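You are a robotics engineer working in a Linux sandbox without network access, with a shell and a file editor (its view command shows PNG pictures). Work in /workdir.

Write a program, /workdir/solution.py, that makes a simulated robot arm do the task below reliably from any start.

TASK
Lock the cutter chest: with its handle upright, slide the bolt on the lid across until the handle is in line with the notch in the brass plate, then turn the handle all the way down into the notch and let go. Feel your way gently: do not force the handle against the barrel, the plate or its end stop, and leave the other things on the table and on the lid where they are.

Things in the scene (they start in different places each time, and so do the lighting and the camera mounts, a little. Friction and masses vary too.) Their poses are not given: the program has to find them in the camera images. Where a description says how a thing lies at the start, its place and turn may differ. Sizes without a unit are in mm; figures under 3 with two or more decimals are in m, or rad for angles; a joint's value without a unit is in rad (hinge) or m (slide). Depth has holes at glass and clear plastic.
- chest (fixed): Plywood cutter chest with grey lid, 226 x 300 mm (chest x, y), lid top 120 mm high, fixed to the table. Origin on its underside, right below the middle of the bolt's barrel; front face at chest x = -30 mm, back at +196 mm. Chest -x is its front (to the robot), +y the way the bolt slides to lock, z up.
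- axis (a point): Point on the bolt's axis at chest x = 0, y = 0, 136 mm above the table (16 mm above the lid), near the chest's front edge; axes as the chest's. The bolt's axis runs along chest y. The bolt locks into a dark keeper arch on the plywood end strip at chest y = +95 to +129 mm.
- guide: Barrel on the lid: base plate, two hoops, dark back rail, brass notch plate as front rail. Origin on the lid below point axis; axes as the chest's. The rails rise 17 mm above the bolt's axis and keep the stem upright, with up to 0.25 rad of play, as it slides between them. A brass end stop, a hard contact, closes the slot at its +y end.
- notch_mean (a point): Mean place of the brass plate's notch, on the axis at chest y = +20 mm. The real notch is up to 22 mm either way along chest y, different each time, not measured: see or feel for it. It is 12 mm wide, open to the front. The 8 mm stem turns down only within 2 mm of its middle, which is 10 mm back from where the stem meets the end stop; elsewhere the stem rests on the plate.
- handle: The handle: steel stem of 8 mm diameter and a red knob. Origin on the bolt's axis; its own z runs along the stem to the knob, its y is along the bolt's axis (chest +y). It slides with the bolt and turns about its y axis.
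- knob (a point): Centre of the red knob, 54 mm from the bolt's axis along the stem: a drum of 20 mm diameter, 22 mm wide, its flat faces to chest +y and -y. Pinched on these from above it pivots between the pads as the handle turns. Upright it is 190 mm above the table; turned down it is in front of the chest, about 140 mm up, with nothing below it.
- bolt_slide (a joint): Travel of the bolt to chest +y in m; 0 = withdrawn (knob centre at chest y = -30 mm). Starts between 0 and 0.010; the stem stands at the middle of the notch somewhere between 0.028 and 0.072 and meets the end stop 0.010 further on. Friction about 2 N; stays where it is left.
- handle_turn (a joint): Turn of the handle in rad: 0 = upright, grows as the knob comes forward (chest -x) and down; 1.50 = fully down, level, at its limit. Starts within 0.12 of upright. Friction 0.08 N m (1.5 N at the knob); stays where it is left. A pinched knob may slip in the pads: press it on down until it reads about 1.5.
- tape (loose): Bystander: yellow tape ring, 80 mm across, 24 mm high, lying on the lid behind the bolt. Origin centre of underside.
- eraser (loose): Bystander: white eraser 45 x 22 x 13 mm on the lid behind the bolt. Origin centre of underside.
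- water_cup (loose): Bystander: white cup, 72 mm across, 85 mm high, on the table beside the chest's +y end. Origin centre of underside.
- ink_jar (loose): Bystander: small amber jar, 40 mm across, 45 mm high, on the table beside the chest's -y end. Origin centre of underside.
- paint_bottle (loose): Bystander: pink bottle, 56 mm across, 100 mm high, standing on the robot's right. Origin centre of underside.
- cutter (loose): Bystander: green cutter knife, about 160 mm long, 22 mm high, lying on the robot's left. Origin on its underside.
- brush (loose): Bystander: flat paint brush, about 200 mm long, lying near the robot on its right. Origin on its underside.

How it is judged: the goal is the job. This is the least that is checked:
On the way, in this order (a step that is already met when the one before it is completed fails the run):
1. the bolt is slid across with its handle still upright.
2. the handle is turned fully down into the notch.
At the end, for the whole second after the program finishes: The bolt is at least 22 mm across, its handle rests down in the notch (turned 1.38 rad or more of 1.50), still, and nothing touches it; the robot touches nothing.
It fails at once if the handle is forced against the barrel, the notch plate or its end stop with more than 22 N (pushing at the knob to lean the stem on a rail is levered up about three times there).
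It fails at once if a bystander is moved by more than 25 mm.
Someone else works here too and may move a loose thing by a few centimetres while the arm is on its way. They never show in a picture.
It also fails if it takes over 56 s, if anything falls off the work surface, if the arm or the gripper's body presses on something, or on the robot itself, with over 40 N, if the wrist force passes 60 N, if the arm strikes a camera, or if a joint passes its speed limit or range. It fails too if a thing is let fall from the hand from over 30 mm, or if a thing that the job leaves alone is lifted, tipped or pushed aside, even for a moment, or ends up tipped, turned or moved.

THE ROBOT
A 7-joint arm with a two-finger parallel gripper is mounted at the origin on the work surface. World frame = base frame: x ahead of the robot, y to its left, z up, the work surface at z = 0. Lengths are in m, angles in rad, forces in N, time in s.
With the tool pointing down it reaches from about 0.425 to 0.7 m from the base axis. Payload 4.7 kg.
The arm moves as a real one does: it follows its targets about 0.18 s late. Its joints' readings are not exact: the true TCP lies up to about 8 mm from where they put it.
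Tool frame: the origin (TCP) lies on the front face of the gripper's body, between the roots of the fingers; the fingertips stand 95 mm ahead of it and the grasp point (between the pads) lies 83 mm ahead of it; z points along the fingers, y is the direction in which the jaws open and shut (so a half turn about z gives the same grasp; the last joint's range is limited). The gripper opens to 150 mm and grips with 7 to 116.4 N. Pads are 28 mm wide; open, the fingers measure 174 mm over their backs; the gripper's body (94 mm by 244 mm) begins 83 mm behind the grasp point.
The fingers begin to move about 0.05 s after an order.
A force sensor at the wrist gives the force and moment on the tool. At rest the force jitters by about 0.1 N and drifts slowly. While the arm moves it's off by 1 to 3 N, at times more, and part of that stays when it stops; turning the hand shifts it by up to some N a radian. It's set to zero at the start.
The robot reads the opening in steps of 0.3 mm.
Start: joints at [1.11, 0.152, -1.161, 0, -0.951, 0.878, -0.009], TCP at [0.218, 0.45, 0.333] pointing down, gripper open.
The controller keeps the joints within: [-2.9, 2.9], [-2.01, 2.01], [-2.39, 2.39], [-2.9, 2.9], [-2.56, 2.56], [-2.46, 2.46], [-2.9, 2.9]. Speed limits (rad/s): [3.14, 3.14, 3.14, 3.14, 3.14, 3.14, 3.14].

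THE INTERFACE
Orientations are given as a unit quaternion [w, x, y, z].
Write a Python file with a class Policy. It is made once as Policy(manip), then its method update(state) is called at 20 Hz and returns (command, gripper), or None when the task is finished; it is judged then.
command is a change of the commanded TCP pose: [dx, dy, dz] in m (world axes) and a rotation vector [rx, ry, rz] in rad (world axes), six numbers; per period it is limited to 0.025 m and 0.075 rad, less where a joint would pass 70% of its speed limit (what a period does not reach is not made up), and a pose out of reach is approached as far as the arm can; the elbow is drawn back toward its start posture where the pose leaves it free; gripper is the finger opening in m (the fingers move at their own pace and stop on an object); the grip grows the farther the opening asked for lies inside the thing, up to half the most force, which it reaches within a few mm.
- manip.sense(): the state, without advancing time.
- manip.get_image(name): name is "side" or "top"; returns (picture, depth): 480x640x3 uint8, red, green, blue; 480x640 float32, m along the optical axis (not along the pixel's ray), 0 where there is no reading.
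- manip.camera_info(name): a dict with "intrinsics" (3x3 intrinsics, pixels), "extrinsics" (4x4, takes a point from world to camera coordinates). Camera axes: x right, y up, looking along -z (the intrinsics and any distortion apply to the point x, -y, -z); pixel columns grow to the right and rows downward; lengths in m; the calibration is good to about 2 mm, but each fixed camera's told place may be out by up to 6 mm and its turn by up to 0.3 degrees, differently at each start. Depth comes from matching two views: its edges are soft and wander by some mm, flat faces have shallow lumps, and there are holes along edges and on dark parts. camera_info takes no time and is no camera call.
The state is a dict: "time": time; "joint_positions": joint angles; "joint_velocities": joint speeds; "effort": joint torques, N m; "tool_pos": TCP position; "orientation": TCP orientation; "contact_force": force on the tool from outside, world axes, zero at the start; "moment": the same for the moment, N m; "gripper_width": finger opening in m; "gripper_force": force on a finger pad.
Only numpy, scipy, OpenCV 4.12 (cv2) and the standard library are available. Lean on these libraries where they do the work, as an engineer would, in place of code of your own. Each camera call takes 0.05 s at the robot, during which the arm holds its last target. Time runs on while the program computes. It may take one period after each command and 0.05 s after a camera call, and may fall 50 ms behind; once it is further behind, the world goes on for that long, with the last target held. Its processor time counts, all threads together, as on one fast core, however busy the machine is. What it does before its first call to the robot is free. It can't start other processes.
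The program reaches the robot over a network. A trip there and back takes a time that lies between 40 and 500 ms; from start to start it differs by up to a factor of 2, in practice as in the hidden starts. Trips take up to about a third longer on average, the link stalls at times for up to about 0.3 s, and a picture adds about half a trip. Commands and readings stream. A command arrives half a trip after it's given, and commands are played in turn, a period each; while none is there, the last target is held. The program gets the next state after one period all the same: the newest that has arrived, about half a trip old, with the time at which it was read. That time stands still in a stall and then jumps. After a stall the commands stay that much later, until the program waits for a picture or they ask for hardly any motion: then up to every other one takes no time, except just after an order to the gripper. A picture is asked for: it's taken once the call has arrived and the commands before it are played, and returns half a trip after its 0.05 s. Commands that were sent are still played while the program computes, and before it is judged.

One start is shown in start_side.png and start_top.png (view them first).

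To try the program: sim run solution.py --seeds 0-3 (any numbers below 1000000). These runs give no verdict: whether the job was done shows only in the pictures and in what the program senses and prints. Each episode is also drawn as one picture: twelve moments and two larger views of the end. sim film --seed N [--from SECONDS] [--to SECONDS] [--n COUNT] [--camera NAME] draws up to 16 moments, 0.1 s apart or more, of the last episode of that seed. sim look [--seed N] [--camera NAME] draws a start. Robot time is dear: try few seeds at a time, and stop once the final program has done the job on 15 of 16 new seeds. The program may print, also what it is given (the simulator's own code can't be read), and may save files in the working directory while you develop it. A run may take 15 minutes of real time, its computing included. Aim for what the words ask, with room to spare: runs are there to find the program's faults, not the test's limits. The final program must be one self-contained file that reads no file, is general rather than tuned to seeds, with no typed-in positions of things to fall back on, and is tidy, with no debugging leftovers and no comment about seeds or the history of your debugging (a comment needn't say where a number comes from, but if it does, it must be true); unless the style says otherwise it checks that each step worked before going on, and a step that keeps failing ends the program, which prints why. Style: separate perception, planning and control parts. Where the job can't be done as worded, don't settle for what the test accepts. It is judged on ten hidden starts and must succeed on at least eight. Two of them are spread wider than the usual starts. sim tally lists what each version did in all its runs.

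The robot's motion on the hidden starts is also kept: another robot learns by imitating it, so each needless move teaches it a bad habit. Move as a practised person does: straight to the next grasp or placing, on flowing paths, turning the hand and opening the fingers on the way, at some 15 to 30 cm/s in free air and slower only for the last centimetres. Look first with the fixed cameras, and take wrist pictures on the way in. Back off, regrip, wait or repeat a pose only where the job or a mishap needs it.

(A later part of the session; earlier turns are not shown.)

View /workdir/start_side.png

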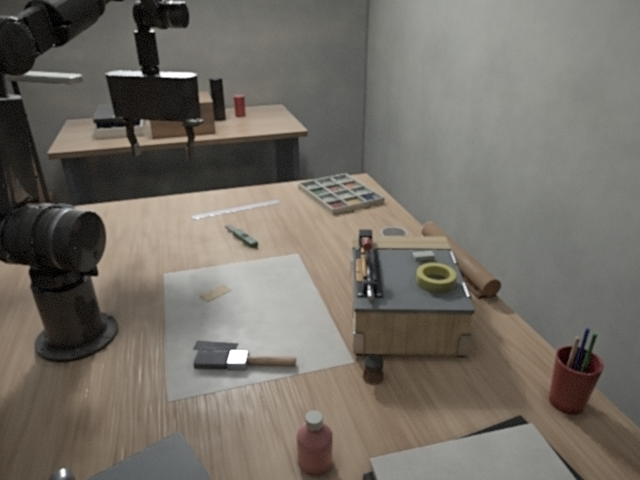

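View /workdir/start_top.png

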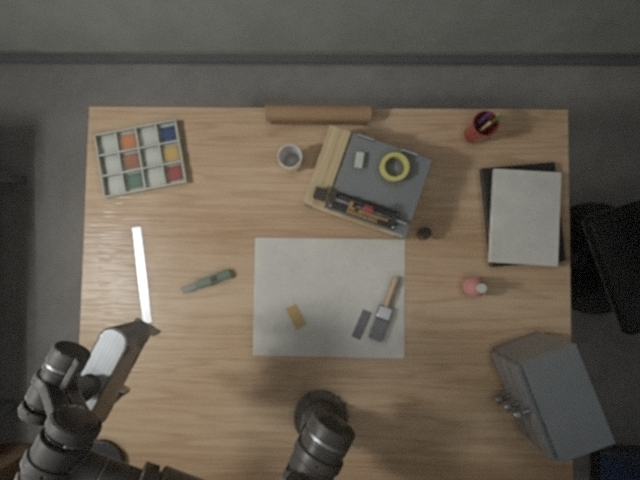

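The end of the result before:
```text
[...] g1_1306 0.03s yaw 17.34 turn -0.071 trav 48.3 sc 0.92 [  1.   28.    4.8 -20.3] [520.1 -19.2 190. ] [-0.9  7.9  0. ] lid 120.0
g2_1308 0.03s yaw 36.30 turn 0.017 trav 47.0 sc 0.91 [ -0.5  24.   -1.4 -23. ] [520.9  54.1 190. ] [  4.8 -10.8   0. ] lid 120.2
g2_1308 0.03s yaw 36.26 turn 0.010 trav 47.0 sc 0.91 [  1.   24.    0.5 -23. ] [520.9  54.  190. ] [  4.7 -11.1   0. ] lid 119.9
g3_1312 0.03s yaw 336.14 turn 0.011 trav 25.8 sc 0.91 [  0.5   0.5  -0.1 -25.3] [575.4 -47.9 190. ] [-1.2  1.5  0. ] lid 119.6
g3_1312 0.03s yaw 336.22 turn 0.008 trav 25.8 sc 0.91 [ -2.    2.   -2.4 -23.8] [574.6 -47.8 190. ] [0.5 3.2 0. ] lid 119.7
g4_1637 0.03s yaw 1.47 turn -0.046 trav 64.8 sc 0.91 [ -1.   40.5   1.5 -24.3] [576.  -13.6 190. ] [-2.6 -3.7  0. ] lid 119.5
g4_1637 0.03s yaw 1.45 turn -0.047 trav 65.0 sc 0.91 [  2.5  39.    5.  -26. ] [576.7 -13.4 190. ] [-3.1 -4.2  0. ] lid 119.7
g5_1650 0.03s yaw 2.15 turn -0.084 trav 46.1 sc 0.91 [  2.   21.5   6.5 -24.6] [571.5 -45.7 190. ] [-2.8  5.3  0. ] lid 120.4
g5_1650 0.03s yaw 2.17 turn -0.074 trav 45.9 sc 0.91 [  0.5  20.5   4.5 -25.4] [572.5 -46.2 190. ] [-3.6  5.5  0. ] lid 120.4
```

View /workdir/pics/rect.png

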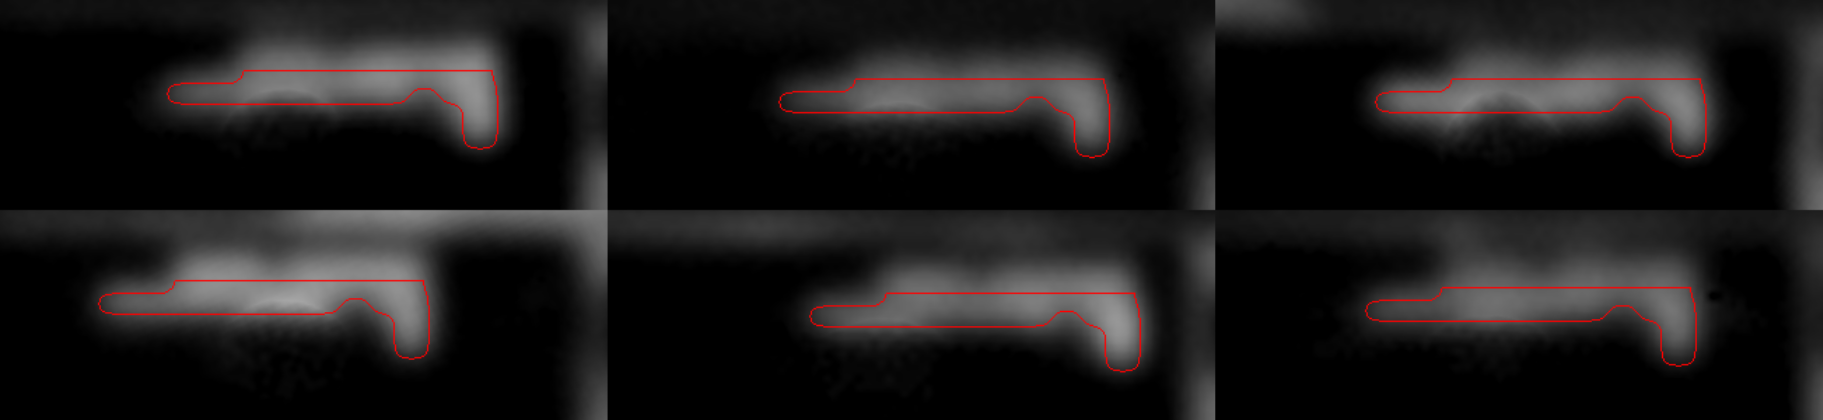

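```bash
cd /workdir; mkdir -p logs; cat part_perc.py > exp1.py; cat >> exp1.py <<'E'
import pickle,time
class Policy:
    def __init__(s,m):
        s.m=m; s.log=[]; s.g=s.run(); s.ph='a'
    def update(s,st):
        s.st=st
        try: r=next(s.g)
        except StopIteration:
            pickle.dump((s.log,s.b.axes,s.b.knob,s.b.turn,s.b.travel),open('/workdir/logs/e_%.0f.pkl'%(s.b.travel*1e3),'wb'));return None
        s.log.append((s.ph,st,s.p.copy(),s.w));return r
    def go(s,p,R=None):
        d=p-s.p;s.p=p.copy();r=np.zeros(3)
        if R is not None: r=(R*s.R.inv()).as_rotvec();s.R=R
        return np.r_[d,r],s.w
    def hold(s,n):
        for i in range(n): yield s.go(s.p)
    def run(s):
        b=s.b=find_bolt(View(s.m,'top'),View(s.m,'side'));print(b)
        ex,ey,_=b.axes.T
        s.p=s.st['tool_pos'].copy();s.R=R0=Rotation.from_quat(np.roll(s.st['orientation'],-1));s.w=.06
        R1=Rotation.from_matrix(np.c_[-ex,ey,-UP]);p0=s.p.copy();p1=b.knob+.081*UP+.003*ey
        for i in range(1,61):
            u=i/60;u=u*u*(3-2*u)
            c=p1+.09*UP
            yield s.go((1-u)**3*p0+3*u*(1-u)**2*(p0*.5+c*.5)+3*u*u*(1-u)*c+u**3*p1,Rotation.from_rotvec((R1*R0.inv()).as_rotvec()*min(1,u*1.1))*R0)
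        s.ph='h';yield from s.hold(20)
        print('rot err',(Rotation.from_quat(np.roll(s.st['orientation'],-1))*R1.inv()).as_rotvec())
        s.ph='c'
        while s.w>.0225:
            s.w-=.0015;yield s.go(s.p)
        for w in(.022,.0215,.021):
            s.w=w;yield from s.hold(8)
        s.ph='s';F0=s.st['contact_force'].copy();y0=s.p@ey
        while s.p@ey-y0<b.travel-.008: yield s.go(s.p+.001*ey)
        s.ph='f'
        while (s.st['contact_force']-F0)@ey>-6 and s.p@ey-y0<b.travel+.025: yield s.go(s.p+.0002*ey)
        yield from s.hold(15)
        s.ph='b'
        for i in range(20): yield s.go(s.p-.0005*ey)
        yield from s.hold(15)
E
cat > pl.py <<'E'
import pickle,sys,numpy as np
np.set_printoptions(precision=2,suppress=True,linewidth=200,floatmode='fixed')
log,A,knob,turn,trav=pickle.load(open(sys.argv[1],'rb'))[:5];print(turn,trav)
step=int(sys.argv[2]); a=int(sys.argv[3]) if len(sys.argv)>3 else 0; b=int(sys.argv[4]) if len(sys.argv)>4 else None
o=knob+[0,0,.083]
for i,(ph,st,p,w) in list(enumerate(log))[a:b:step]:
    print(i,ph,'%.2f'%st['time'],'cmd',(p-o)@A*1e3,'err',(st['tool_pos']-p)@A*1e3,'F',st['contact_force']@A,'w %.1f %.1f g %.1f'%(w*1e3,st['gripper_width']*1e3,st['gripper_force']))
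E
sim run exp1.py --seeds 0; python pl.py logs/e_*.pkl 2 40
```

```text
seed 0: ran (17.12 s)
  peaks (forces smoothed over 0.04 s; joint_speed as a share of its limit): {'wrist_N': 20.34, 'joint_speed': 0.27}
  printed:
    Bolt(axes=array([[ 0.91520851,  0.40298063,  0.        ],
           [-0.40298063,  0.91520851,  0.        ],
           [ 0.        ,  0.        ,  1.        ]]), knob=array([ 0.57510532, -0.04757536,  0.19      ]), turn=np.float64(0.010297724724012951), travel=np.float64(0.025867643939560557))
    rot err [-0.01042896 -0.01146493 -0.00059361]
seed 0 drawn, picture: /workdir/pics/film_7_0.png
1 run
0.010297724724012951 0.025867643939560557
40 a 2.38 cmd [-41.10  26.85  45.62] err [-74.52  40.66  19.56] F [ 0.83 -2.06 -0.96] w 60.0 59.9 g 0.0
42 a 2.48 cmd [-28.27  19.41  39.43] err [-62.32  31.40  22.11] F [ 1.08 -1.81 -0.03] w 60.0 59.9 g 0.0
44 a 2.58 cmd [-18.34  13.64  32.85] err [-51.75  24.89  24.22] F [ 1.70 -3.10  0.56] w 60.0 59.9 g 0.0
46 a 2.68 cmd [-11.04   9.41  26.11] err [-41.46  18.59  25.70] F [ 1.18 -0.13 -0.94] w 60.0 59.9 g 0.0
48 a 2.78 cmd [-6.02  6.50 19.49] err [-32.02  12.97  26.43] F [ 3.41 -0.08 -1.92] w 60.0 59.9 g 0.0
50 a 2.88 cmd [-2.87  4.66 13.26] err [-23.83   7.92  26.31] F [ 2.52 -2.12  0.45] w 60.0 59.9 g 0.0
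52 a 2.98 cmd [-1.11  3.64  7.72] err [-17.51   3.00  25.22] F [ 2.47 -2.22  0.69] w 60.0 59.9 g 0.0
54 a 3.08 cmd [-0.30  3.18  3.19] err [-12.18  -0.41  23.21] F [1.69 0.80 0.50] w 60.0 59.9 g 0.0
56 a 3.18 cmd [-0.04  3.02 -0.06] err [-6.22 -1.54 21.69] F [ 1.78 -1.71 -0.44] w 60.0 59.9 g 0.0
58 a 3.27 cmd [-0.00  3.00 -1.78] err [-1.74 -0.55 19.92] F [ 1.85 -0.99  0.25] w 60.0 59.9 g 0.0
60 h 3.38 cmd [ 0.00  3.00 -2.00] err [ 1.19  0.53 15.59] F [ 1.54 -1.01 -0.07] w 60.0 59.9 g 0.0
62 h 3.48 cmd [ 0.00  3.00 -2.00] err [ 1.39  0.62 10.03] F [ 0.95 -0.05 -0.62] w 60.0 59.9 g 0.0
64 h 3.58 cmd [ 0.00  3.00 -2.00] err [1.60 0.64 6.88] F [ 1.67 -1.07 -0.27] w 60.0 59.9 g 0.0
66 h 3.67 cmd [ 0.00  3.00 -2.00] err [1.64 0.65 5.14] F [ 1.15 -1.19 -0.21] w 60.0 59.9 g 0.0
68 h 3.78 cmd [ 0.00  3.00 -2.00] err [1.66 0.80 4.51] F [ 1.47 -1.11  0.20] w 60.0 59.9 g 0.0
70 h 3.88 cmd [ 0.00  3.00 -2.00] err [1.49 1.27 4.24] F [ 1.24 -0.18  0.03] w 60.0 59.9 g 0.0
72 h 3.98 cmd [ 0.00  3.00 -2.00] err [1.48 1.27 4.12] F [ 1.22 -0.97  0.20] w 60.0 59.9 g 0.0
74 h 4.08 cmd [ 0.00  3.00 -2.00] err [1.39 1.49 4.03] F [ 1.38 -0.84  0.21] w 60.0 59.9 g 0.0
76 h 4.18 cmd [ 0.00  3.00 -2.00] err [1.34 1.62 3.98] F [ 1.40 -0.95  0.02] w 60.0 59.9 g 0.0
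78 h 4.28 cmd [ 0.00  3.00 -2.00] err [1.33 1.66 3.95] F [ 1.38 -0.79  0.17] w 60.0 59.9 g 0.0
80 c 4.38 cmd [ 0.00  3.00 -2.00] err [1.32 1.68 3.94] F [ 1.30 -0.76  0.07] w 58.5 59.9 g 0.0
82 c 4.48 cmd [ 0.00  3.00 -2.00] err [1.33 1.69 3.93] F [ 1.27 -0.77  0.02] w 55.5 59.9 g 0.0
84 c 4.58 cmd [ 0.00  3.00 -2.00] err [1.33 1.69 3.92] F [ 1.30 -0.79  0.01] w 52.5 59.9 g 0.0
86 c 4.67 cmd [ 0.00  3.00 -2.00] err [1.33 1.70 3.92] F [ 1.29 -0.80 -0.03] w 49.5 57.7 g 0.0
88 c 4.78 cmd [ 0.00  3.00 -2.00] err [1.34 1.70 3.92] F [ 1.28 -0.82 -0.02] w 46.5 54.3 g 0.0
90 c 4.88 cmd [ 0.00  3.00 -2.00] err [1.34 1.70 3.92] F [ 1.29 -0.81  0.07] w 43.5 51.5 g 0.0
92 c 4.98 cmd [ 0.00  3.00 -2.00] err [1.35 1.70 3.92] F [ 1.33 -0.73  0.01] w 40.5 48.4 g 0.0
94 c 5.08 cmd [ 0.00  3.00 -2.00] err [1.35 1.70 3.92] F [ 1.32 -0.81  0.06] w 37.5 45.4 g 0.0
96 c 5.18 cmd [ 0.00  3.00 -2.00] err [1.35 1.70 3.91] F [ 1.36 -0.78 -0.02] w 34.5 42.6 g 0.0
98 c 5.28 cmd [ 0.00  3.00 -2.00] err [1.35 1.70 3.91] F [ 1.37 -0.79  0.03] w 31.5 39.5 g 0.0
100 c 5.38 cmd [ 0.00  3.00 -2.00] err [1.36 1.70 3.91] F [ 1.36 -0.75  0.10] w 28.5 36.4 g 0.0
102 c 5.48 cmd [ 0.00  3.00 -2.00] err [1.36 1.70 3.91] F [ 1.31 -0.81  0.09] w 25.5 33.3 g 0.0
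104 c 5.58 cmd [ 0.00  3.00 -2.00] err [1.36 1.70 3.91] F [ 1.31 -0.82  0.08] w 22.5 30.5 g 0.0
106 c 5.68 cmd [ 0.00  3.00 -2.00] err [1.32 1.25 3.90] F [ 0.76 -2.94  1.45] w 22.0 27.4 g 1.2
108 c 5.78 cmd [ 0.00  3.00 -2.00] err [1.30 1.37 3.90] F [ 0.86 -2.89  1.02] w 22.0 24.4 g 1.0
110 c 5.88 cmd [ 0.00  3.00 -2.00] err [1.30 1.38 3.90] F [ 0.86 -2.82  0.74] w 22.0 22.4 g 1.0
112 c 5.98 cmd [ 0.00  3.00 -2.00] err [1.30 1.35 3.90] F [ 0.81 -2.82  0.87] w 22.0 22.1 g 1.0
114 c 6.08 cmd [ 0.00  3.00 -2.00] err [1.30 1.37 3.90] F [ 0.78 -2.65  0.63] w 21.5 22.1 g 1.1
116 c 6.18 cmd [ 0.00  3.00 -2.00] err [1.30 1.38 3.90] F [ 0.76 -2.77  0.74] w 21.5 22.1 g 1.2
118 c 6.28 cmd [ 0.00  3.00 -2.00] err [1.30 1.38 3.90] F [ 0.65 -2.81  0.63] w 21.5 21.8 g 16.4
120 c 6.38 cmd [ 0.00  3.00 -2.00] err [1.30 1.38 3.90] F [ 0.76 -2.73  0.64] w 21.5 21.8 g 16.7
122 c 6.48 cmd [ 0.00  3.00 -2.00] err [1.30 1.38 3.90] F [ 0.73 -2.71  0.71] w 21.0 21.8 g 16.7
124 c 6.58 cmd [ 0.00  3.00 -2.00] err [1.30 1.38 3.90] F [ 0.81 -2.72  0.73] w 21.0 21.8 g 16.7
126 c 6.68 cmd [ 0.00  3.00 -2.00] err [1.30 1.39 3.90] F [ 0.90 -2.72  0.66] w 21.0 21.8 g 33.2
128 c 6.78 cmd [ 0.00  3.00 -2.00] err [1.29 1.39 3.90] F [ 0.73 -2.67  0.73] w 21.0 21.8 g 33.5
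130 s 6.87 cmd [ 0.00  5.00 -2.00] err [ 1.29 -0.61  3.90] F [ 0.77 -2.71  0.69] w 21.0 21.8 g 33.5
132 s 6.98 cmd [-0.00  7.00 -2.00] err [ 1.29 -2.61  3.90] F [ 0.76 -2.69  0.75] w 21.0 21.8 g 33.5
134 s 7.08 cmd [-0.00  9.00 -2.00] err [ 1.29 -4.61  3.90] F [ 0.96 -2.93  0.64] w 21.0 21.8 g 33.5
136 s 7.18 cmd [-0.00 11.00 -2.00] err [ 1.26 -5.66  3.84] F [ 0.93 -2.96  5.01] w 21.0 21.8 g 33.5
138 s 7.28 cmd [-0.00 13.00 -2.00] err [ 1.19 -5.84  3.74] F [ 1.20 -3.04 10.01] w 21.0 21.8 g 33.5
140 s 7.38 cmd [-0.00 15.00 -2.00] err [ 1.09 -5.84  3.66] F [ 0.61 -3.04 15.43] w 21.0 21.8 g 33.5
142 s 7.47 cmd [-0.00 17.00 -2.00] err [ 1.05 -5.95  3.66] F [-0.22 -2.94 15.27] w 21.0 21.8 g 33.5
144 s 7.58 cmd [-0.00 19.00 -2.00] err [ 1.06 -5.71  3.65] F [ 0.53 -2.78 15.11] w 21.0 21.8 g 33.5
146 s 7.67 cmd [-0.00 21.00 -2.00] err [ 1.05 -5.87  3.66] F [-0.28 -3.20 15.09] w 21.0 21.8 g 33.5
148 f 7.78 cmd [-0.00 21.40 -2.00] err [ 1.04 -4.09  3.65] F [ 0.20 -2.57 15.10] w 21.0 21.8 g 33.5
150 f 7.88 cmd [-0.00 21.80 -2.00] err [ 1.02 -2.48  3.65] F [ 0.09 -2.70 15.79] w 21.0 21.8 g 33.5
152 f 7.98 cmd [-0.00 22.20 -2.00] err [ 1.01 -0.92  3.65] F [-0.34 -3.28 15.27] w 21.0 21.8 g 33.5
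154 f 8.07 cmd [-0.00 22.60 -2.00] err [ 1.00 -0.20  3.65] F [-0.04 -2.53 15.24] w 21.0 21.8 g 33.5
156 f 8.18 cmd [-0.00 23.00 -2.00] err [0.99 0.11 3.65] F [-0.03 -2.76 15.30] w 21.0 21.8 g 33.5
158 f 8.28 cmd [-0.00 23.40 -2.00] err [0.99 0.17 3.64] F [ 0.16 -2.90 15.17] w 21.0 21.8 g 33.5
160 f 8.38 cmd [-0.00 23.80 -2.00] err [0.99 0.18 3.64] F [-0.04 -3.11 15.48] w 21.0 21.8 g 33.5
162 f 8.48 cmd [-0.00 24.20 -2.00] err [0.99 0.19 3.64] F [-0.02 -3.09 15.51] w 21.0 21.8 g 33.5
164 f 8.58 cmd [-0.00 24.60 -2.00] err [0.98 0.19 3.64] F [ 0.01 -2.88 15.12] w 21.0 21.8 g 33.5
166 f 8.68 cmd [-0.00 25.00 -2.00] err [0.98 0.19 3.64] F [ 0.09 -3.13 15.13] w 21.0 21.8 g 33.5
168 f 8.78 cmd [ 0.00 25.40 -2.00] err [0.98 0.19 3.64] F [ 0.36 -2.75 15.23] w 21.0 21.8 g 33.5
170 f 8.88 cmd [ 0.00 25.80 -2.00] err [0.97 0.20 3.64] F [-0.04 -3.01 15.15] w 21.0 21.8 g 33.5
172 f 8.98 cmd [ 0.00 26.20 -2.00] err [0.97 0.20 3.64] F [-0.03 -3.17 15.53] w 21.0 21.8 g 33.5
174 f 9.08 cmd [ 0.00 26.60 -2.00] err [0.97 0.20 3.64] F [-0.19 -3.32 15.44] w 21.0 21.8 g 33.5
176 f 9.18 cmd [ 0.00 27.00 -2.00] err [0.97 0.20 3.64] F [ 0.01 -3.12 15.30] w 21.0 21.8 g 33.5
178 f 9.28 cmd [ 0.00 27.40 -2.00] err [0.97 0.21 3.64] F [ 0.06 -3.06 15.32] w 21.0 21.8 g 33.5
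180 f 9.38 cmd [ 0.00 27.80 -2.00] err [0.96 0.21 3.64] F [ 0.04 -3.02 15.42] w 21.0 21.8 g 33.5
182 f 9.45 cmd [ 0.00 28.20 -2.00] err [0.96 0.08 3.64] F [ 0.00 -2.97 15.43] w 21.0 21.8 g 33.5
184 f 9.57 cmd [ 0.00 28.60 -2.00] err [0.96 0.18 3.64] F [ 0.19 -3.00 15.17] w 21.0 21.8 g 33.5
186 f 9.68 cmd [ 0.00 29.00 -2.00] err [0.95 0.22 3.64] F [ 0.18 -3.08 15.40] w 21.0 21.8 g 33.5
188 f 9.78 cmd [ 0.00 29.40 -2.00] err [0.95 0.22 3.64] F [-0.01 -3.07 15.24] w 21.0 21.8 g 33.5
190 f 9.88 cmd [ 0.00 29.80 -2.00] err [0.95 0.22 3.63] F [-0.00 -3.21 15.23] w 21.0 21.8 g 33.5
192 f 9.98 cmd [ 0.00 30.20 -2.00] err [0.94 0.22 3.63] F [-0.32 -3.02 15.20] w 21.0 21.8 g 33.5
194 f 10.07 cmd [ 0.00 30.60 -2.00] err [0.94 0.19 3.63] F [-0.14 -2.94 15.33] w 21.0 21.8 g 33.5
196 f 10.18 cmd [ 0.00 31.00 -2.00] err [0.94 0.23 3.63] F [-0.10 -2.86 15.27] w 21.0 21.8 g 33.5
198 f 10.28 cmd [ 0.00 31.40 -2.00] err [0.94 0.20 3.63] F [-0.12 -3.30 15.37] w 21.0 21.8 g 33.5
200 f 10.38 cmd [ 0.00 31.80 -2.00] err [0.93 0.20 3.63] F [ 0.10 -3.18 15.28] w 21.0 21.8 g 33.5
202 f 10.48 cmd [ 0.00 32.20 -2.00] err [0.93 0.23 3.63] F [ 0.23 -2.98 15.37] w 21.0 21.8 g 33.5
204 f 10.58 cmd [ 0.00 32.60 -2.00] err [0.93 0.23 3.63] F [ 0.00 -3.09 15.46] w 21.0 21.8 g 33.5
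206 f 10.68 cmd [ 0.00 33.00 -2.00] err [0.93 0.24 3.63] F [ 0.21 -2.98 15.68] w 21.0 21.8 g 33.5
208 f 10.78 cmd [ 0.00 33.40 -2.00] err [0.92 0.24 3.63] F [-0.18 -3.38 15.36] w 21.0 21.8 g 33.5
210 f 10.87 cmd [ 0.00 33.80 -2.00] err [0.92 0.17 3.63] F [-0.12 -3.23 15.34] w 21.0 21.8 g 33.5
212 f 10.98 cmd [ 0.00 34.20 -2.00] err [0.92 0.25 3.63] F [ 0.11 -2.99 15.32] w 21.0 21.8 g 33.5
214 f 11.08 cmd [ 0.00 34.60 -2.00] err [0.91 0.25 3.63] F [ 0.06 -3.14 15.05] w 21.0 21.8 g 33.5
216 f 11.18 cmd [ 0.00 35.00 -2.00] err [0.91 0.25 3.63] F [-0.26 -2.96 15.05] w 21.0 21.8 g 33.5
218 f 11.28 cmd [ 0.00 35.40 -2.00] err [0.91 0.25 3.63] F [-0.20 -3.14 15.26] w 21.0 21.8 g 33.5
220 f 11.38 cmd [ 0.00 35.80 -2.00] err [0.91 0.22 3.63] F [-0.05 -3.26 15.15] w 21.0 21.8 g 33.5
222 f 11.48 cmd [ 0.00 36.20 -2.00] err [0.91 0.25 3.63] F [-0.14 -2.98 14.90] w 21.0 21.8 g 33.5
224 f 11.58 cmd [ 0.00 36.60 -2.00] err [0.90 0.26 3.63] F [-0.20 -3.00 15.13] w 21.0 21.8 g 33.5
226 f 11.68 cmd [ 0.00 37.00 -2.00] err [0.90 0.23 3.63] F [-0.05 -3.26 15.42] w 21.0 21.8 g 33.5
228 f 11.78 cmd [ 0.00 37.40 -2.00] err [0.89 0.24 3.62] F [ 0.20 -3.42 15.40] w 21.0 21.8 g 33.5
230 f 11.88 cmd [ 0.00 37.80 -2.00] err [ 0.92 -0.10  3.62] F [-0.15 -3.80 15.29] w 21.0 21.8 g 33.5
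232 f 11.98 cmd [ 0.00 38.20 -2.00] err [ 0.94 -0.42  3.62] F [-0.12 -3.75 15.55] w 21.0 21.8 g 33.5
234 f 12.07 cmd [ 0.00 38.60 -2.00] err [ 0.96 -0.74  3.62] F [-0.36 -3.83 15.54] w 21.0 21.8 g 33.5
236 f 12.18 cmd [ 0.00 39.00 -2.00] err [ 0.99 -1.05  3.62] F [-0.48 -4.06 15.76] w 21.0 21.8 g 33.5
238 f 12.28 cmd [ 0.00 39.40 -2.00] err [ 1.01 -1.37  3.62] F [-0.69 -4.19 15.71] w 21.0 21.8 g 33.5
240 f 12.38 cmd [ 0.00 39.80 -2.00] err [ 1.03 -1.67  3.62] F [-0.98 -4.25 15.89] w 21.0 21.8 g 33.5
242 f 12.48 cmd [ 0.00 40.20 -2.00] err [ 1.06 -1.99  3.61] F [-1.10 -4.45 16.06] w 21.0 21.8 g 33.5
244 f 12.57 cmd [ 0.00 40.60 -2.00] err [ 1.08 -2.31  3.61] F [-1.16 -4.57 16.13] w 21.0 21.8 g 33.5
246 f 12.68 cmd [ 0.00 41.00 -2.00] err [ 1.11 -2.62  3.61] F [-1.27 -4.89 16.12] w 21.0 21.8 g 33.5
248 f 12.78 cmd [ 0.00 41.40 -2.00] err [ 1.13 -2.93  3.61] F [-1.58 -5.00 16.37] w 21.0 21.8 g 33.5
250 f 12.88 cmd [ 0.00 41.80 -2.00] err [ 1.14 -3.26  3.61] F [-1.37 -5.90 16.49] w 21.0 21.8 g 33.5
252 f 12.98 cmd [ 0.00 42.20 -2.00] err [ 1.16 -3.61  3.60] F [-1.05 -7.17 16.71] w 21.0 21.8 g 33.4
254 f 13.08 cmd [ 0.00 42.60 -2.00] err [ 1.18 -3.96  3.60] F [-0.81 -7.99 16.83] w 21.0 21.8 g 33.4
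256 f 13.18 cmd [ 0.00 42.80 -2.00] err [ 1.20 -4.11  3.60] F [-0.81 -8.88 16.93] w 21.0 21.8 g 33.4
258 f 13.28 cmd [ 0.00 42.80 -2.00] err [ 1.22 -4.06  3.60] F [-0.70 -9.97 16.99] w 21.0 21.8 g 33.4
260 f 13.38 cmd [ 0.00 42.80 -2.00] err [ 1.24 -4.02  3.60] F [ -0.54 -10.70  17.15] w 21.0 21.8 g 33.4
262 f 13.48 cmd [ 0.00 42.80 -2.00] err [ 1.26 -3.99  3.60] F [ -0.67 -11.28  17.31] w 21.0 21.8 g 33.4
264 f 13.57 cmd [ 0.00 42.80 -2.00] err [ 1.27 -3.98  3.60] F [ -0.54 -11.43  17.27] w 21.0 21.8 g 33.4
266 f 13.68 cmd [ 0.00 42.80 -2.00] err [ 1.27 -3.98  3.60] F [ -0.56 -11.31  17.36] w 21.0 21.8 g 33.4
268 f 13.78 cmd [ 0.00 42.80 -2.00] err [ 1.27 -3.98  3.60] F [ -0.64 -11.33  17.37] w 21.0 21.8 g 33.4
270 f 13.88 cmd [ 0.00 42.80 -2.00] err [ 1.27 -3.98  3.60] F [ -0.63 -11.41  17.38] w 21.0 21.8 g 33.4
272 b 13.98 cmd [ 0.00 41.80 -2.00] err [ 1.27 -2.98  3.60] F [ -0.59 -11.41  17.40] w 21.0 21.8 g 33.4
274 b 14.08 cmd [ 0.00 40.80 -2.00] err [ 1.27 -1.98  3.60] F [ -0.61 -11.42  17.38] w 21.0 21.8 g 33.4
276 b 14.18 cmd [ 0.00 39.80 -2.00] err [ 1.27 -0.98  3.60] F [ -0.56 -11.40  17.35] w 21.0 21.8 g 33.4
278 b 14.27 cmd [ 0.00 38.80 -2.00] err [1.27 0.02 3.60] F [ -0.68 -11.54  17.38] w 21.0 21.8 g 33.4
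280 b 14.38 cmd [ 0.00 37.80 -2.00] err [1.27 1.02 3.60] F [ -0.63 -11.41  17.40] w 21.0 21.8 g 33.4
282 b 14.48 cmd [ 0.00 36.80 -2.00] err [1.27 2.03 3.60] F [ -0.68 -11.27  17.36] w 21.0 21.8 g 33.4
284 b 14.58 cmd [ 0.00 35.80 -2.00] err [1.28 3.02 3.60] F [ -0.71 -10.79  17.09] w 21.0 21.8 g 33.4
286 b 14.68 cmd [ 0.00 34.80 -2.00] err [1.38 3.91 3.59] F [-1.44 -8.19 16.98] w 21.0 21.8 g 33.4
288 b 14.78 cmd [ 0.00 33.80 -2.00] err [1.49 4.82 3.58] F [-1.75 -5.78 16.88] w 21.0 21.8 g 33.5
290 b 14.88 cmd [ 0.00 32.80 -2.00] err [1.57 5.71 3.57] F [-2.01 -4.63 16.43] w 21.0 21.8 g 33.5
292 b 14.98 cmd [ 0.00 32.80 -2.00] err [1.63 5.53 3.61] F [-1.41 -4.04 13.65] w 21.0 21.8 g 33.5
294 b 15.08 cmd [ 0.00 32.80 -2.00] err [1.62 5.32 3.60] F [-1.01 -3.50 14.18] w 21.0 21.8 g 33.5
296 b 15.18 cmd [ 0.00 32.80 -2.00] err [1.61 5.11 3.60] F [-0.61 -3.20 13.91] w 21.0 21.8 g 33.5
298 b 15.28 cmd [ 0.00 32.80 -2.00] err [1.60 5.02 3.61] F [-0.38 -3.11 13.90] w 21.0 21.8 g 33.5
300 b 15.38 cmd [ 0.00 32.80 -2.00] err [1.60 4.98 3.60] F [-0.38 -3.21 13.88] w 21.0 21.8 g 33.5
302 b 15.48 cmd [ 0.00 32.80 -2.00] err [1.60 4.98 3.61] F [-0.45 -3.13 13.94] w 21.0 21.8 g 33.5
304 b 15.58 cmd [ 0.00 32.80 -2.00] err [1.60 4.98 3.61] F [-0.34 -3.15 13.89] w 21.0 21.8 g 33.5
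```

```bash
cd /workdir; python - <<'E'
import pickle,glob,numpy as np
np.set_printoptions(precision=2,suppress=True,linewidth=220,floatmode='fixed')
log,A,knob,turn,trav=pickle.load(open(glob.glob('logs/e_*')[0],'rb'))
q0=log[100][1]['joint_positions'];print(q0)
for i in list(range(0,12,1)): print(i,log[i][1]['time'],(log[i][1]['tool_pos']-log[0][1]['tool_pos'])*1e3,(log[i][2]-log[0][1]['tool_pos'])*1e3)
for i in list(range(64,150,6))+list(range(150,305,8)):
    ph,st,p,w=log[i];print(i,(st['joint_positions']-q0)*1e3,st['effort'],st['moment']@A)
E
```

View /workdir/pics/film_7_0.png

```text
[-0.08  0.36 -1.06 -0.01 -0.85  0.86  0.34]
0 0.0 [0.00 0.00 0.00] [ 0.44 -0.61  0.04]
1 0.4333 [0.02 0.07 0.14] [ 1.76 -2.41  0.15]
2 0.4833 [0.03 0.08 0.14] [ 3.91 -5.37  0.34]
3 0.5333 [0.02 0.08 0.14] [ 6.88 -9.43  0.60]
4 0.575 [0.03 0.08 0.14] [ 10.62 -14.56   0.93]
5 0.6333 [0.02 0.08 0.14] [ 15.11 -20.72   1.32]
6 0.675 [0.11 0.02 0.17] [ 20.32 -27.86   1.77]
7 0.7167 [ 0.31 -0.28  0.79] [ 26.21 -35.94   2.28]
8 0.7833 [ 1.26 -0.63  3.78] [ 32.76 -44.91   2.85]
9 0.825 [ 3.67 -1.93  5.59] [ 39.92 -54.73   3.46]
10 0.875 [ 8.72 -5.61  6.52] [ 47.66 -65.35   4.11]
11 0.9333 [ 13.65 -11.44   6.69] [ 55.95 -76.71   4.79]
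64 [-2.47 -0.83  5.76  1.00 -1.42  4.66  0.82] [  2.33 -25.65  15.74  -3.83   5.21  -1.18  -0.01] [-0.03  0.03  0.02]
70 [-1.34 -0.20  0.50  0.91 -0.06  0.52  0.82] [  3.85 -25.01  15.36  -3.74   5.31  -1.29  -0.25] [0.06 0.05 0.01]
76 [-0.13 -0.08  0.05  0.00 -0.00  0.20  0.16] [  3.89 -25.04  15.34  -3.14   5.26  -1.34  -0.16] [-0.01  0.03  0.02]
82 [-0.00 -0.03 -0.00 -0.00  0.00  0.11  0.03] [  3.95 -25.15  15.44  -2.68   5.19  -1.31  -0.18] [-0.01  0.03  0.03]
88 [ 0.00 -0.02 -0.00 -0.00 -0.00  0.07  0.00] [  3.97 -25.15  15.40  -2.16   5.11  -1.36  -0.16] [-0.01  0.03  0.02]
94 [ 0.00 -0.01  0.00 -0.00  0.00  0.03  0.00] [  3.92 -25.02  15.53  -1.57   5.02  -1.26  -0.26] [-0.01  0.03  0.01]
100 [0.00 0.00 0.00 0.00 0.00 0.00 0.00] [  3.85 -25.06  15.56  -1.12   5.04  -1.31  -0.23] [-0.01  0.03  0.02]
106 [-0.45 -0.03 -0.02 -0.42 -0.24  0.35 -6.19] [  3.71 -24.99  15.67  -0.50   4.78  -1.24  -0.15] [-0.59  0.13  0.01]
112 [-0.24 -0.03 -0.04 -0.50 -0.22  0.32 -6.39] [  3.71 -24.92  16.01   0.55   4.67  -1.26  -0.07] [-0.48  0.16  0.00]
118 [-0.21 -0.04 -0.03 -0.46 -0.21  0.31 -6.44] [  3.69 -25.06  16.20   1.60   4.68  -1.36  -0.16] [-0.46  0.16  0.04]
124 [-0.22 -0.04 -0.03 -0.45 -0.21  0.31 -6.44] [  3.68 -25.03  16.40   2.61   4.77  -1.33  -0.21] [-0.45  0.15  0.04]
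130 [-0.21 -0.04 -0.03 -0.43 -0.21  0.30 -6.44] [  3.70 -24.97  16.62   3.05   4.60  -1.32  -0.18] [-0.45  0.16  0.04]
136 [ 0.97  0.53  0.51  0.18  0.03  0.20 -3.80] [  5.55 -22.62  21.43   2.63   5.20  -0.97   0.39] [-0.54  0.04  0.10]
142 [10.29  3.58  3.48  0.29  2.61  0.55  5.90] [  4.85 -17.68  27.98   2.46   4.64   0.31   0.29] [-0.60  0.39  0.11]
148 [20.38  9.67 10.78  0.29  4.66  3.65 15.88] [  5.01 -17.88  28.06   2.44   4.70   0.42   0.25] [-0.59  0.41  0.11]
150 [23.61 11.73 13.25  0.29  5.38  4.85 19.09] [  4.94 -17.97  28.05   2.40   4.71   0.48   0.30] [-0.61  0.41  0.11]
158 [30.39 16.07 18.46  0.32  6.94  7.34 25.78] [  4.73 -18.11  27.96   2.31   4.83   0.40   0.24] [-0.59  0.41  0.12]
166 [32.98 17.79 20.53  0.32  7.56  8.38 28.39] [  4.82 -18.13  28.07   2.33   4.77   0.37   0.29] [-0.59  0.42  0.11]
174 [35.54 19.49 22.58  0.32  8.17  9.39 30.94] [  4.86 -18.21  28.01   2.32   4.79   0.43   0.29] [-0.59  0.42  0.09]
182 [37.88 21.06 24.47  0.32  8.75 10.33 33.27] [  4.82 -18.23  28.03   2.22   4.71   0.42   0.30] [-0.60  0.44  0.10]
190 [40.65 22.93 26.72  0.32  9.43 11.46 36.02] [  4.80 -18.30  27.94   2.24   4.80   0.38   0.30] [-0.60  0.42  0.11]
198 [43.14 24.63 28.78  0.32 10.05 12.48 38.51] [  4.82 -18.29  27.96   2.25   4.83   0.37   0.22] [-0.59  0.43  0.09]
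206 [45.73 26.42 30.93  0.32 10.71 13.56 41.09] [  4.91 -18.39  27.96   2.21   4.81   0.38   0.40] [-0.60  0.42  0.09]
214 [48.26 28.18 33.06  0.32 11.36 14.63 43.61] [  4.84 -18.35  28.13   2.21   4.85   0.40   0.28] [-0.61  0.41  0.10]
222 [50.79 29.96 35.20  0.32 12.02 15.70 46.13] [  4.89 -18.49  28.07   2.13   4.81   0.29   0.30] [-0.60  0.43  0.10]
230 [53.10 31.71 37.35 -0.28 12.53 17.02 48.52] [  5.18 -18.37  28.16   2.03   4.93   0.32   0.45] [-0.74  0.44  0.10]
238 [55.34 33.39 39.41 -3.31 12.69 18.80 50.74] [  5.44 -18.33  28.14   2.09   5.23   0.13   0.35] [-0.73  0.61  0.12]
246 [57.73 35.15 41.55 -6.54 12.87 20.66 53.07] [  5.68 -18.17  28.25   2.01   5.49  -0.16   0.44] [-0.74  0.77  0.14]
254 [58.93 36.86 43.70 -7.99 12.98 22.62 54.93] [  7.78 -17.91  28.34   1.94   5.87  -0.37   0.52] [-1.48  0.72  0.20]
262 [59.45 38.45 45.71 -8.50 13.04 24.51 56.49] [  9.90 -17.77  28.44   1.90   6.22  -0.66   0.55] [-2.21  0.60  0.28]
270 [59.45 38.60 45.90 -8.51 13.08 24.73 56.66] [  9.92 -17.73  28.46   1.91   6.20  -0.64   0.55] [-2.24  0.59  0.28]
278 [59.45 38.60 45.90 -8.51 13.10 24.75 56.66] [  6.72 -21.65  26.21   1.93   6.04  -0.80   0.39] [-2.24  0.62  0.29]
286 [58.90 38.62 45.90 -7.97 13.17 24.63 53.27] [ -1.47 -37.04  16.67   1.91   4.67  -1.97  -0.04] [-1.47  0.80  0.13]
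294 [54.83 37.35 44.36 -2.90 13.47 23.27 47.98] [ -3.16 -44.05  11.19   2.14   3.39  -2.60  -0.19] [-0.58  0.70  0.03]
302 [52.50 35.71 42.28  0.17 13.55 21.55 45.68] [ -3.23 -44.16  11.18   2.22   2.84  -2.43  -0.14] [-0.58  0.61  0.00]
```

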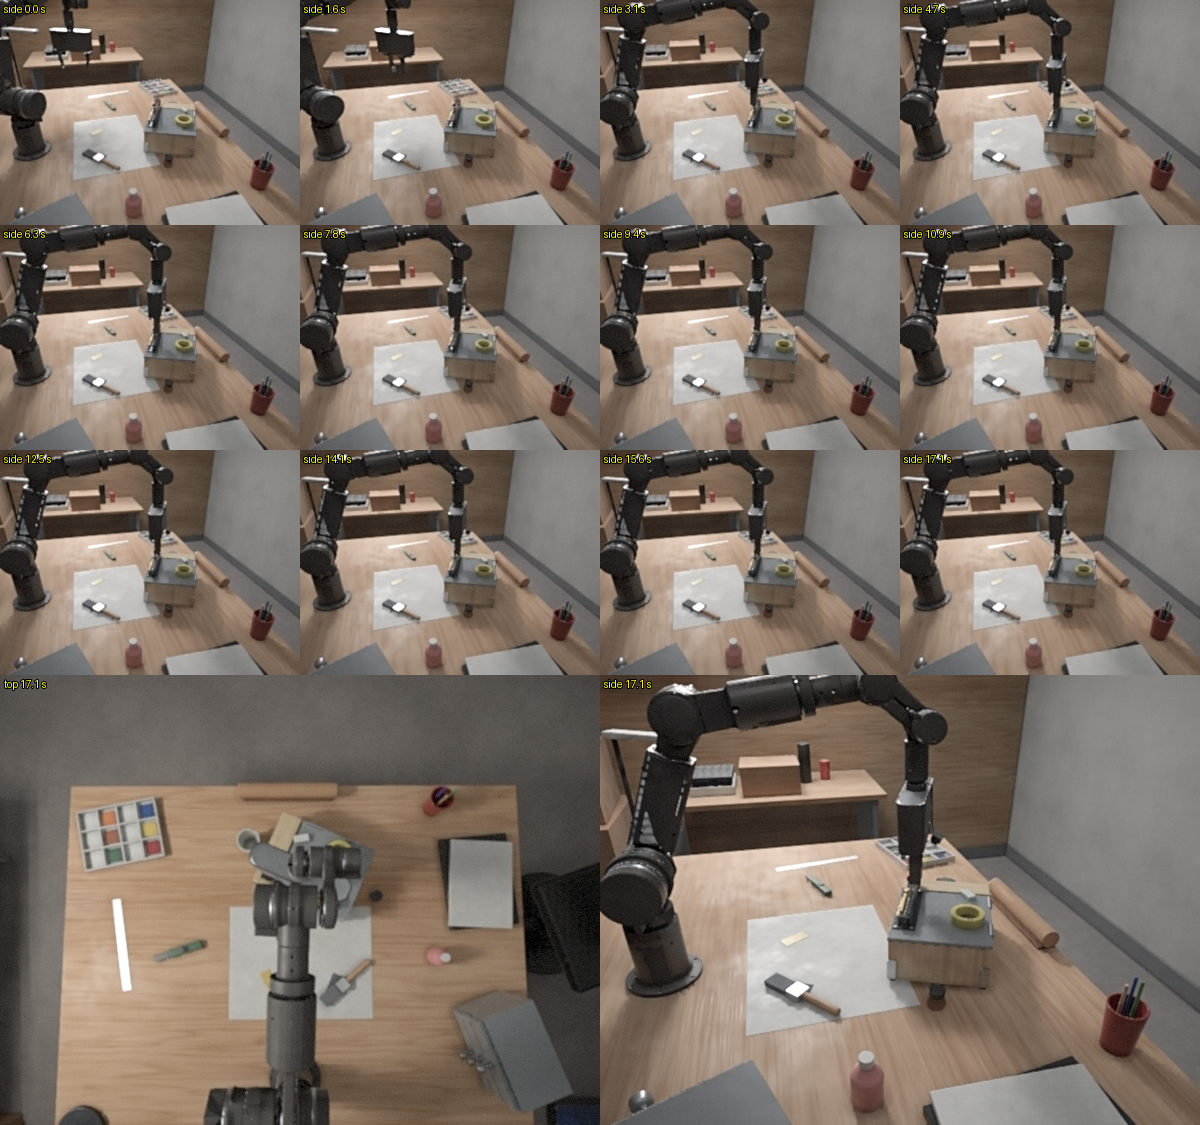

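```bash
cd /workdir; rm logs/*; cat part_perc.py > exp2.py; cat >> exp2.py <<'E'
import pickle,time
class Policy:
    def __init__(s,m):
        s.m=m; s.log=[]; s.g=s.run(); s.ph='a'
    def update(s,st):
        s.st=st
        try: r=next(s.g)
        except StopIteration:
            pickle.dump((s.log,s.b.axes,s.b.knob,s.b.turn,s.b.travel),open('/workdir/logs/e_%.0f.pkl'%(s.b.travel*1e3),'wb'));return None
        s.log.append((s.ph,st,s.p.copy(),s.w));return r
    def go(s,p,R=None):
        d=p-s.p;s.p=p.copy();r=np.zeros(3)
        if R is not None: r=(R*s.R.inv()).as_rotvec();s.R=R
        return np.r_[d,r],s.w
    def hold(s,n):
        for i in range(n): yield s.go(s.p)
    def G(s): return (s.st['tool_pos']+Rotation.from_quat(np.roll(s.st['orientation'],-1)).apply([0,0,.083]))@s.b.axes
    def run(s):
        b=s.b=find_bolt(View(s.m,'top'),View(s.m,'side'));print(b)
        ex,ey,_=b.axes.T
        s.p=np.array([.218,.45,.333]);q=np.roll(s.st['orientation'],-1);s.R=R0=Rotation.from_quat([q[0],q[1],0,0]);s.w=.06
        R1=Rotation.from_matrix(np.c_[-ex,ey,-UP]);p0=s.p.copy();p1=b.knob+.082*UP+.003*ey
        for i in range(1,61):
            u=i/60;u=u*u*(3-2*u)
            c=p1+.09*UP
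            yield s.go((1-u)**3*p0+3*u*(1-u)**2*(p0*.5+c*.5)+3*u*u*(1-u)*c+u**3*p1,Rotation.from_rotvec((R1*R0.inv()).as_rotvec()*min(1,u*1.1))*R0)
        s.ph='h';yield from s.hold(10)
        print('rot err',(Rotation.from_quat(np.roll(s.st['orientation'],-1))*R1.inv()).as_rotvec())
        s.ph='c';F0=s.st['contact_force'].copy()
        while s.w>.0218:
            s.w=max(s.w-.002,.0218);yield s.go(s.p)
        yield from s.hold(10)
        F=lambda:(s.st['contact_force']-F0)@b.axes
        s.ph='s';y0=s.p@ey
        while s.p@ey-y0<b.travel-.004: yield s.go(s.p+.001*ey)
        s.ph='f'
        while F()[1]>-4 and s.p@ey-y0<b.travel+.025: yield s.go(s.p+.0002*ey)
        ys=s.G()[1];print('stop',ys)
        s.ph='b'
        for i in range(20): yield s.go(s.p-.0005*ey)
        for i in range(40): yield s.go(s.p+ey*.1*(ys-.01-s.G()[1]))
        s.ph='t';th=b.turn
        def arc(d):
            return STEM*(-(np.sin(th+d)-np.sin(th))*ex+(np.cos(th+d)-np.cos(th))*UP)
        while th<1.0 and F()[0]<4:
            d=.005 if th<.4 else .02
            yield s.go(s.p+arc(d)+ey*.05*(ys-.01-s.G()[1]));th+=d
        if th>=1:
            for sg in(1,-1):
                s.ph='w'
                yield from s.hold(5)
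                for i in range(60):
                    if F()[1]*sg<-4:break
                    yield s.go(s.p+sg*.0003*ey)
                print('wall',s.G()[1]-ys,F())
            for i in range(30): yield s.go(s.p+ey*.1*(ys-.01-s.G()[1]))
            s.ph='u'
            while th<1.7 and (th<1.4 or F()[2]<6):
                d=.02 if th<1.35 else .005
                yield s.go(s.p+arc(d));th+=d
            print('th',th)
        yield from s.hold(10)
        s.ph='o';s.w=.05;yield from s.hold(10)
        for i in range(20): yield s.go(s.p+.005*UP)
        yield from s.hold(10)
        d={n:s.m.get_image(n) for n in('top','side')};d.update({n+'_info':s.m.camera_info(n) for n in('top','side')})
        pickle.dump(d,open('/workdir/logs/end_%.0f.pk'%(s.b.travel*1e3),'wb'))
E
cat > plot.py <<'E'
import pickle,sys,numpy as np,cv2
from scipy.spatial.transform import Rotation
def panel(ys,names,H=190,W=1500,ph=None):
    im=np.full((H,W,3),255,'u1');lo=min(y.min() for y in ys);hi=max(y.max() for y in ys)+1e-6;n=len(ys[0])
    Y=lambda v:(H-8-(v-lo)/(hi-lo)*(H-16)).astype(int)
    st=[s for s in(.1,.2,.5,1,2,5,10,20,50) if (hi-lo)/s<10][0]
    for g in np.arange(np.ceil(lo/st)*st,hi,st): y=int(Y(np.array(g)));cv2.line(im,(0,y),(W,y),(225,)*3);cv2.putText(im,'%g'%round(g,2),(0,y+3),0,.35,(0,0,0))
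    X=(30+np.arange(n)/n*(W-30)).astype(int)
    for i in range(1,n):
        if ph[i]!=ph[i-1]:cv2.line(im,(X[i],0),(X[i],H),(180,)*3);cv2.putText(im,ph[i][:9],(X[i]+2,H-3),0,.35,(0,0,0))
        if i%20==0: cv2.line(im,(X[i],0),(X[i],5),(0,0,0))
    for k,(y,c) in enumerate(zip(ys,[(0,0,255),(0,150,0),(255,0,0),(0,0,0)])):
        cv2.polylines(im,[np.c_[X,Y(y)].astype('i4')],0,c,1,cv2.LINE_AA);cv2.putText(im,names[k],(40+90*k,14),0,.45,c)
    im[-1]=0;return im
log,A,knob,turn,trav=pickle.load(open(sys.argv[1],'rb'))[:5];log=log[int(sys.argv[2]):]
ph=[l[0] for l in log]
G=np.array([(l[1]['tool_pos']+Rotation.from_quat(np.roll(l[1]['orientation'],-1)).apply([0,0,.083])-knob)@A for l in log])*1e3
C=np.array([(l[2]-knob-[0,0,.083])@A for l in log])*1e3;F=np.array([l[1]['contact_force']@A for l in log])
P=[panel([C[:,k],G[:,k]],['cmd '+'xyz'[k],'meas'],ph=ph,H=260 if k==1 else 170) for k in range(3)]
P+=[panel(list(np.clip(G-C,-6,6).T),['ex','ey','ez'],ph=ph),panel(list(F.T)+[np.array([l[1]['gripper_force'] for l in log])],['Fx','Fy','Fz','grip'],ph=ph,H=330)]
cv2.imwrite('pics/plot.png',np.vstack(P))
E
sim run exp2.py --seeds 1; python plot.py logs/e_*.pkl 60
```

View /workdir/pics/plot.png

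```text
seed 1: ran (35.51 s)
  peaks (forces smoothed over 0.04 s; joint_speed as a share of its limit): {'wrist_N': 16.47, 'joint_speed': 0.22}
  printed:
    Bolt(axes=array([[ 0.8057943 , -0.59219553,  0.        ],
           [ 0.59219553,  0.8057943 ,  0.        ],
           [ 0.        ,  0.        ,  1.        ]]), knob=array([0.52500019, 0.0530079 , 0.19      ]), turn=np.float64(0.01636225185069647), travel=np.float64(0.04743393071860498))
    rot err [-1.57813606e-05 -3.00107188e-04 -5.34343016e-04]
    stop -0.20543202962408838
    wall -0.008003908985078828 [ 4.30745203 -4.25253012 -1.37047518]
    wall -0.012205406204180452 [ 8.23862721  4.03366196 -2.99410024]
    th 1.6063622518506924
seed 1 drawn, picture: /workdir/pics/film_8_1.png
1 run
```

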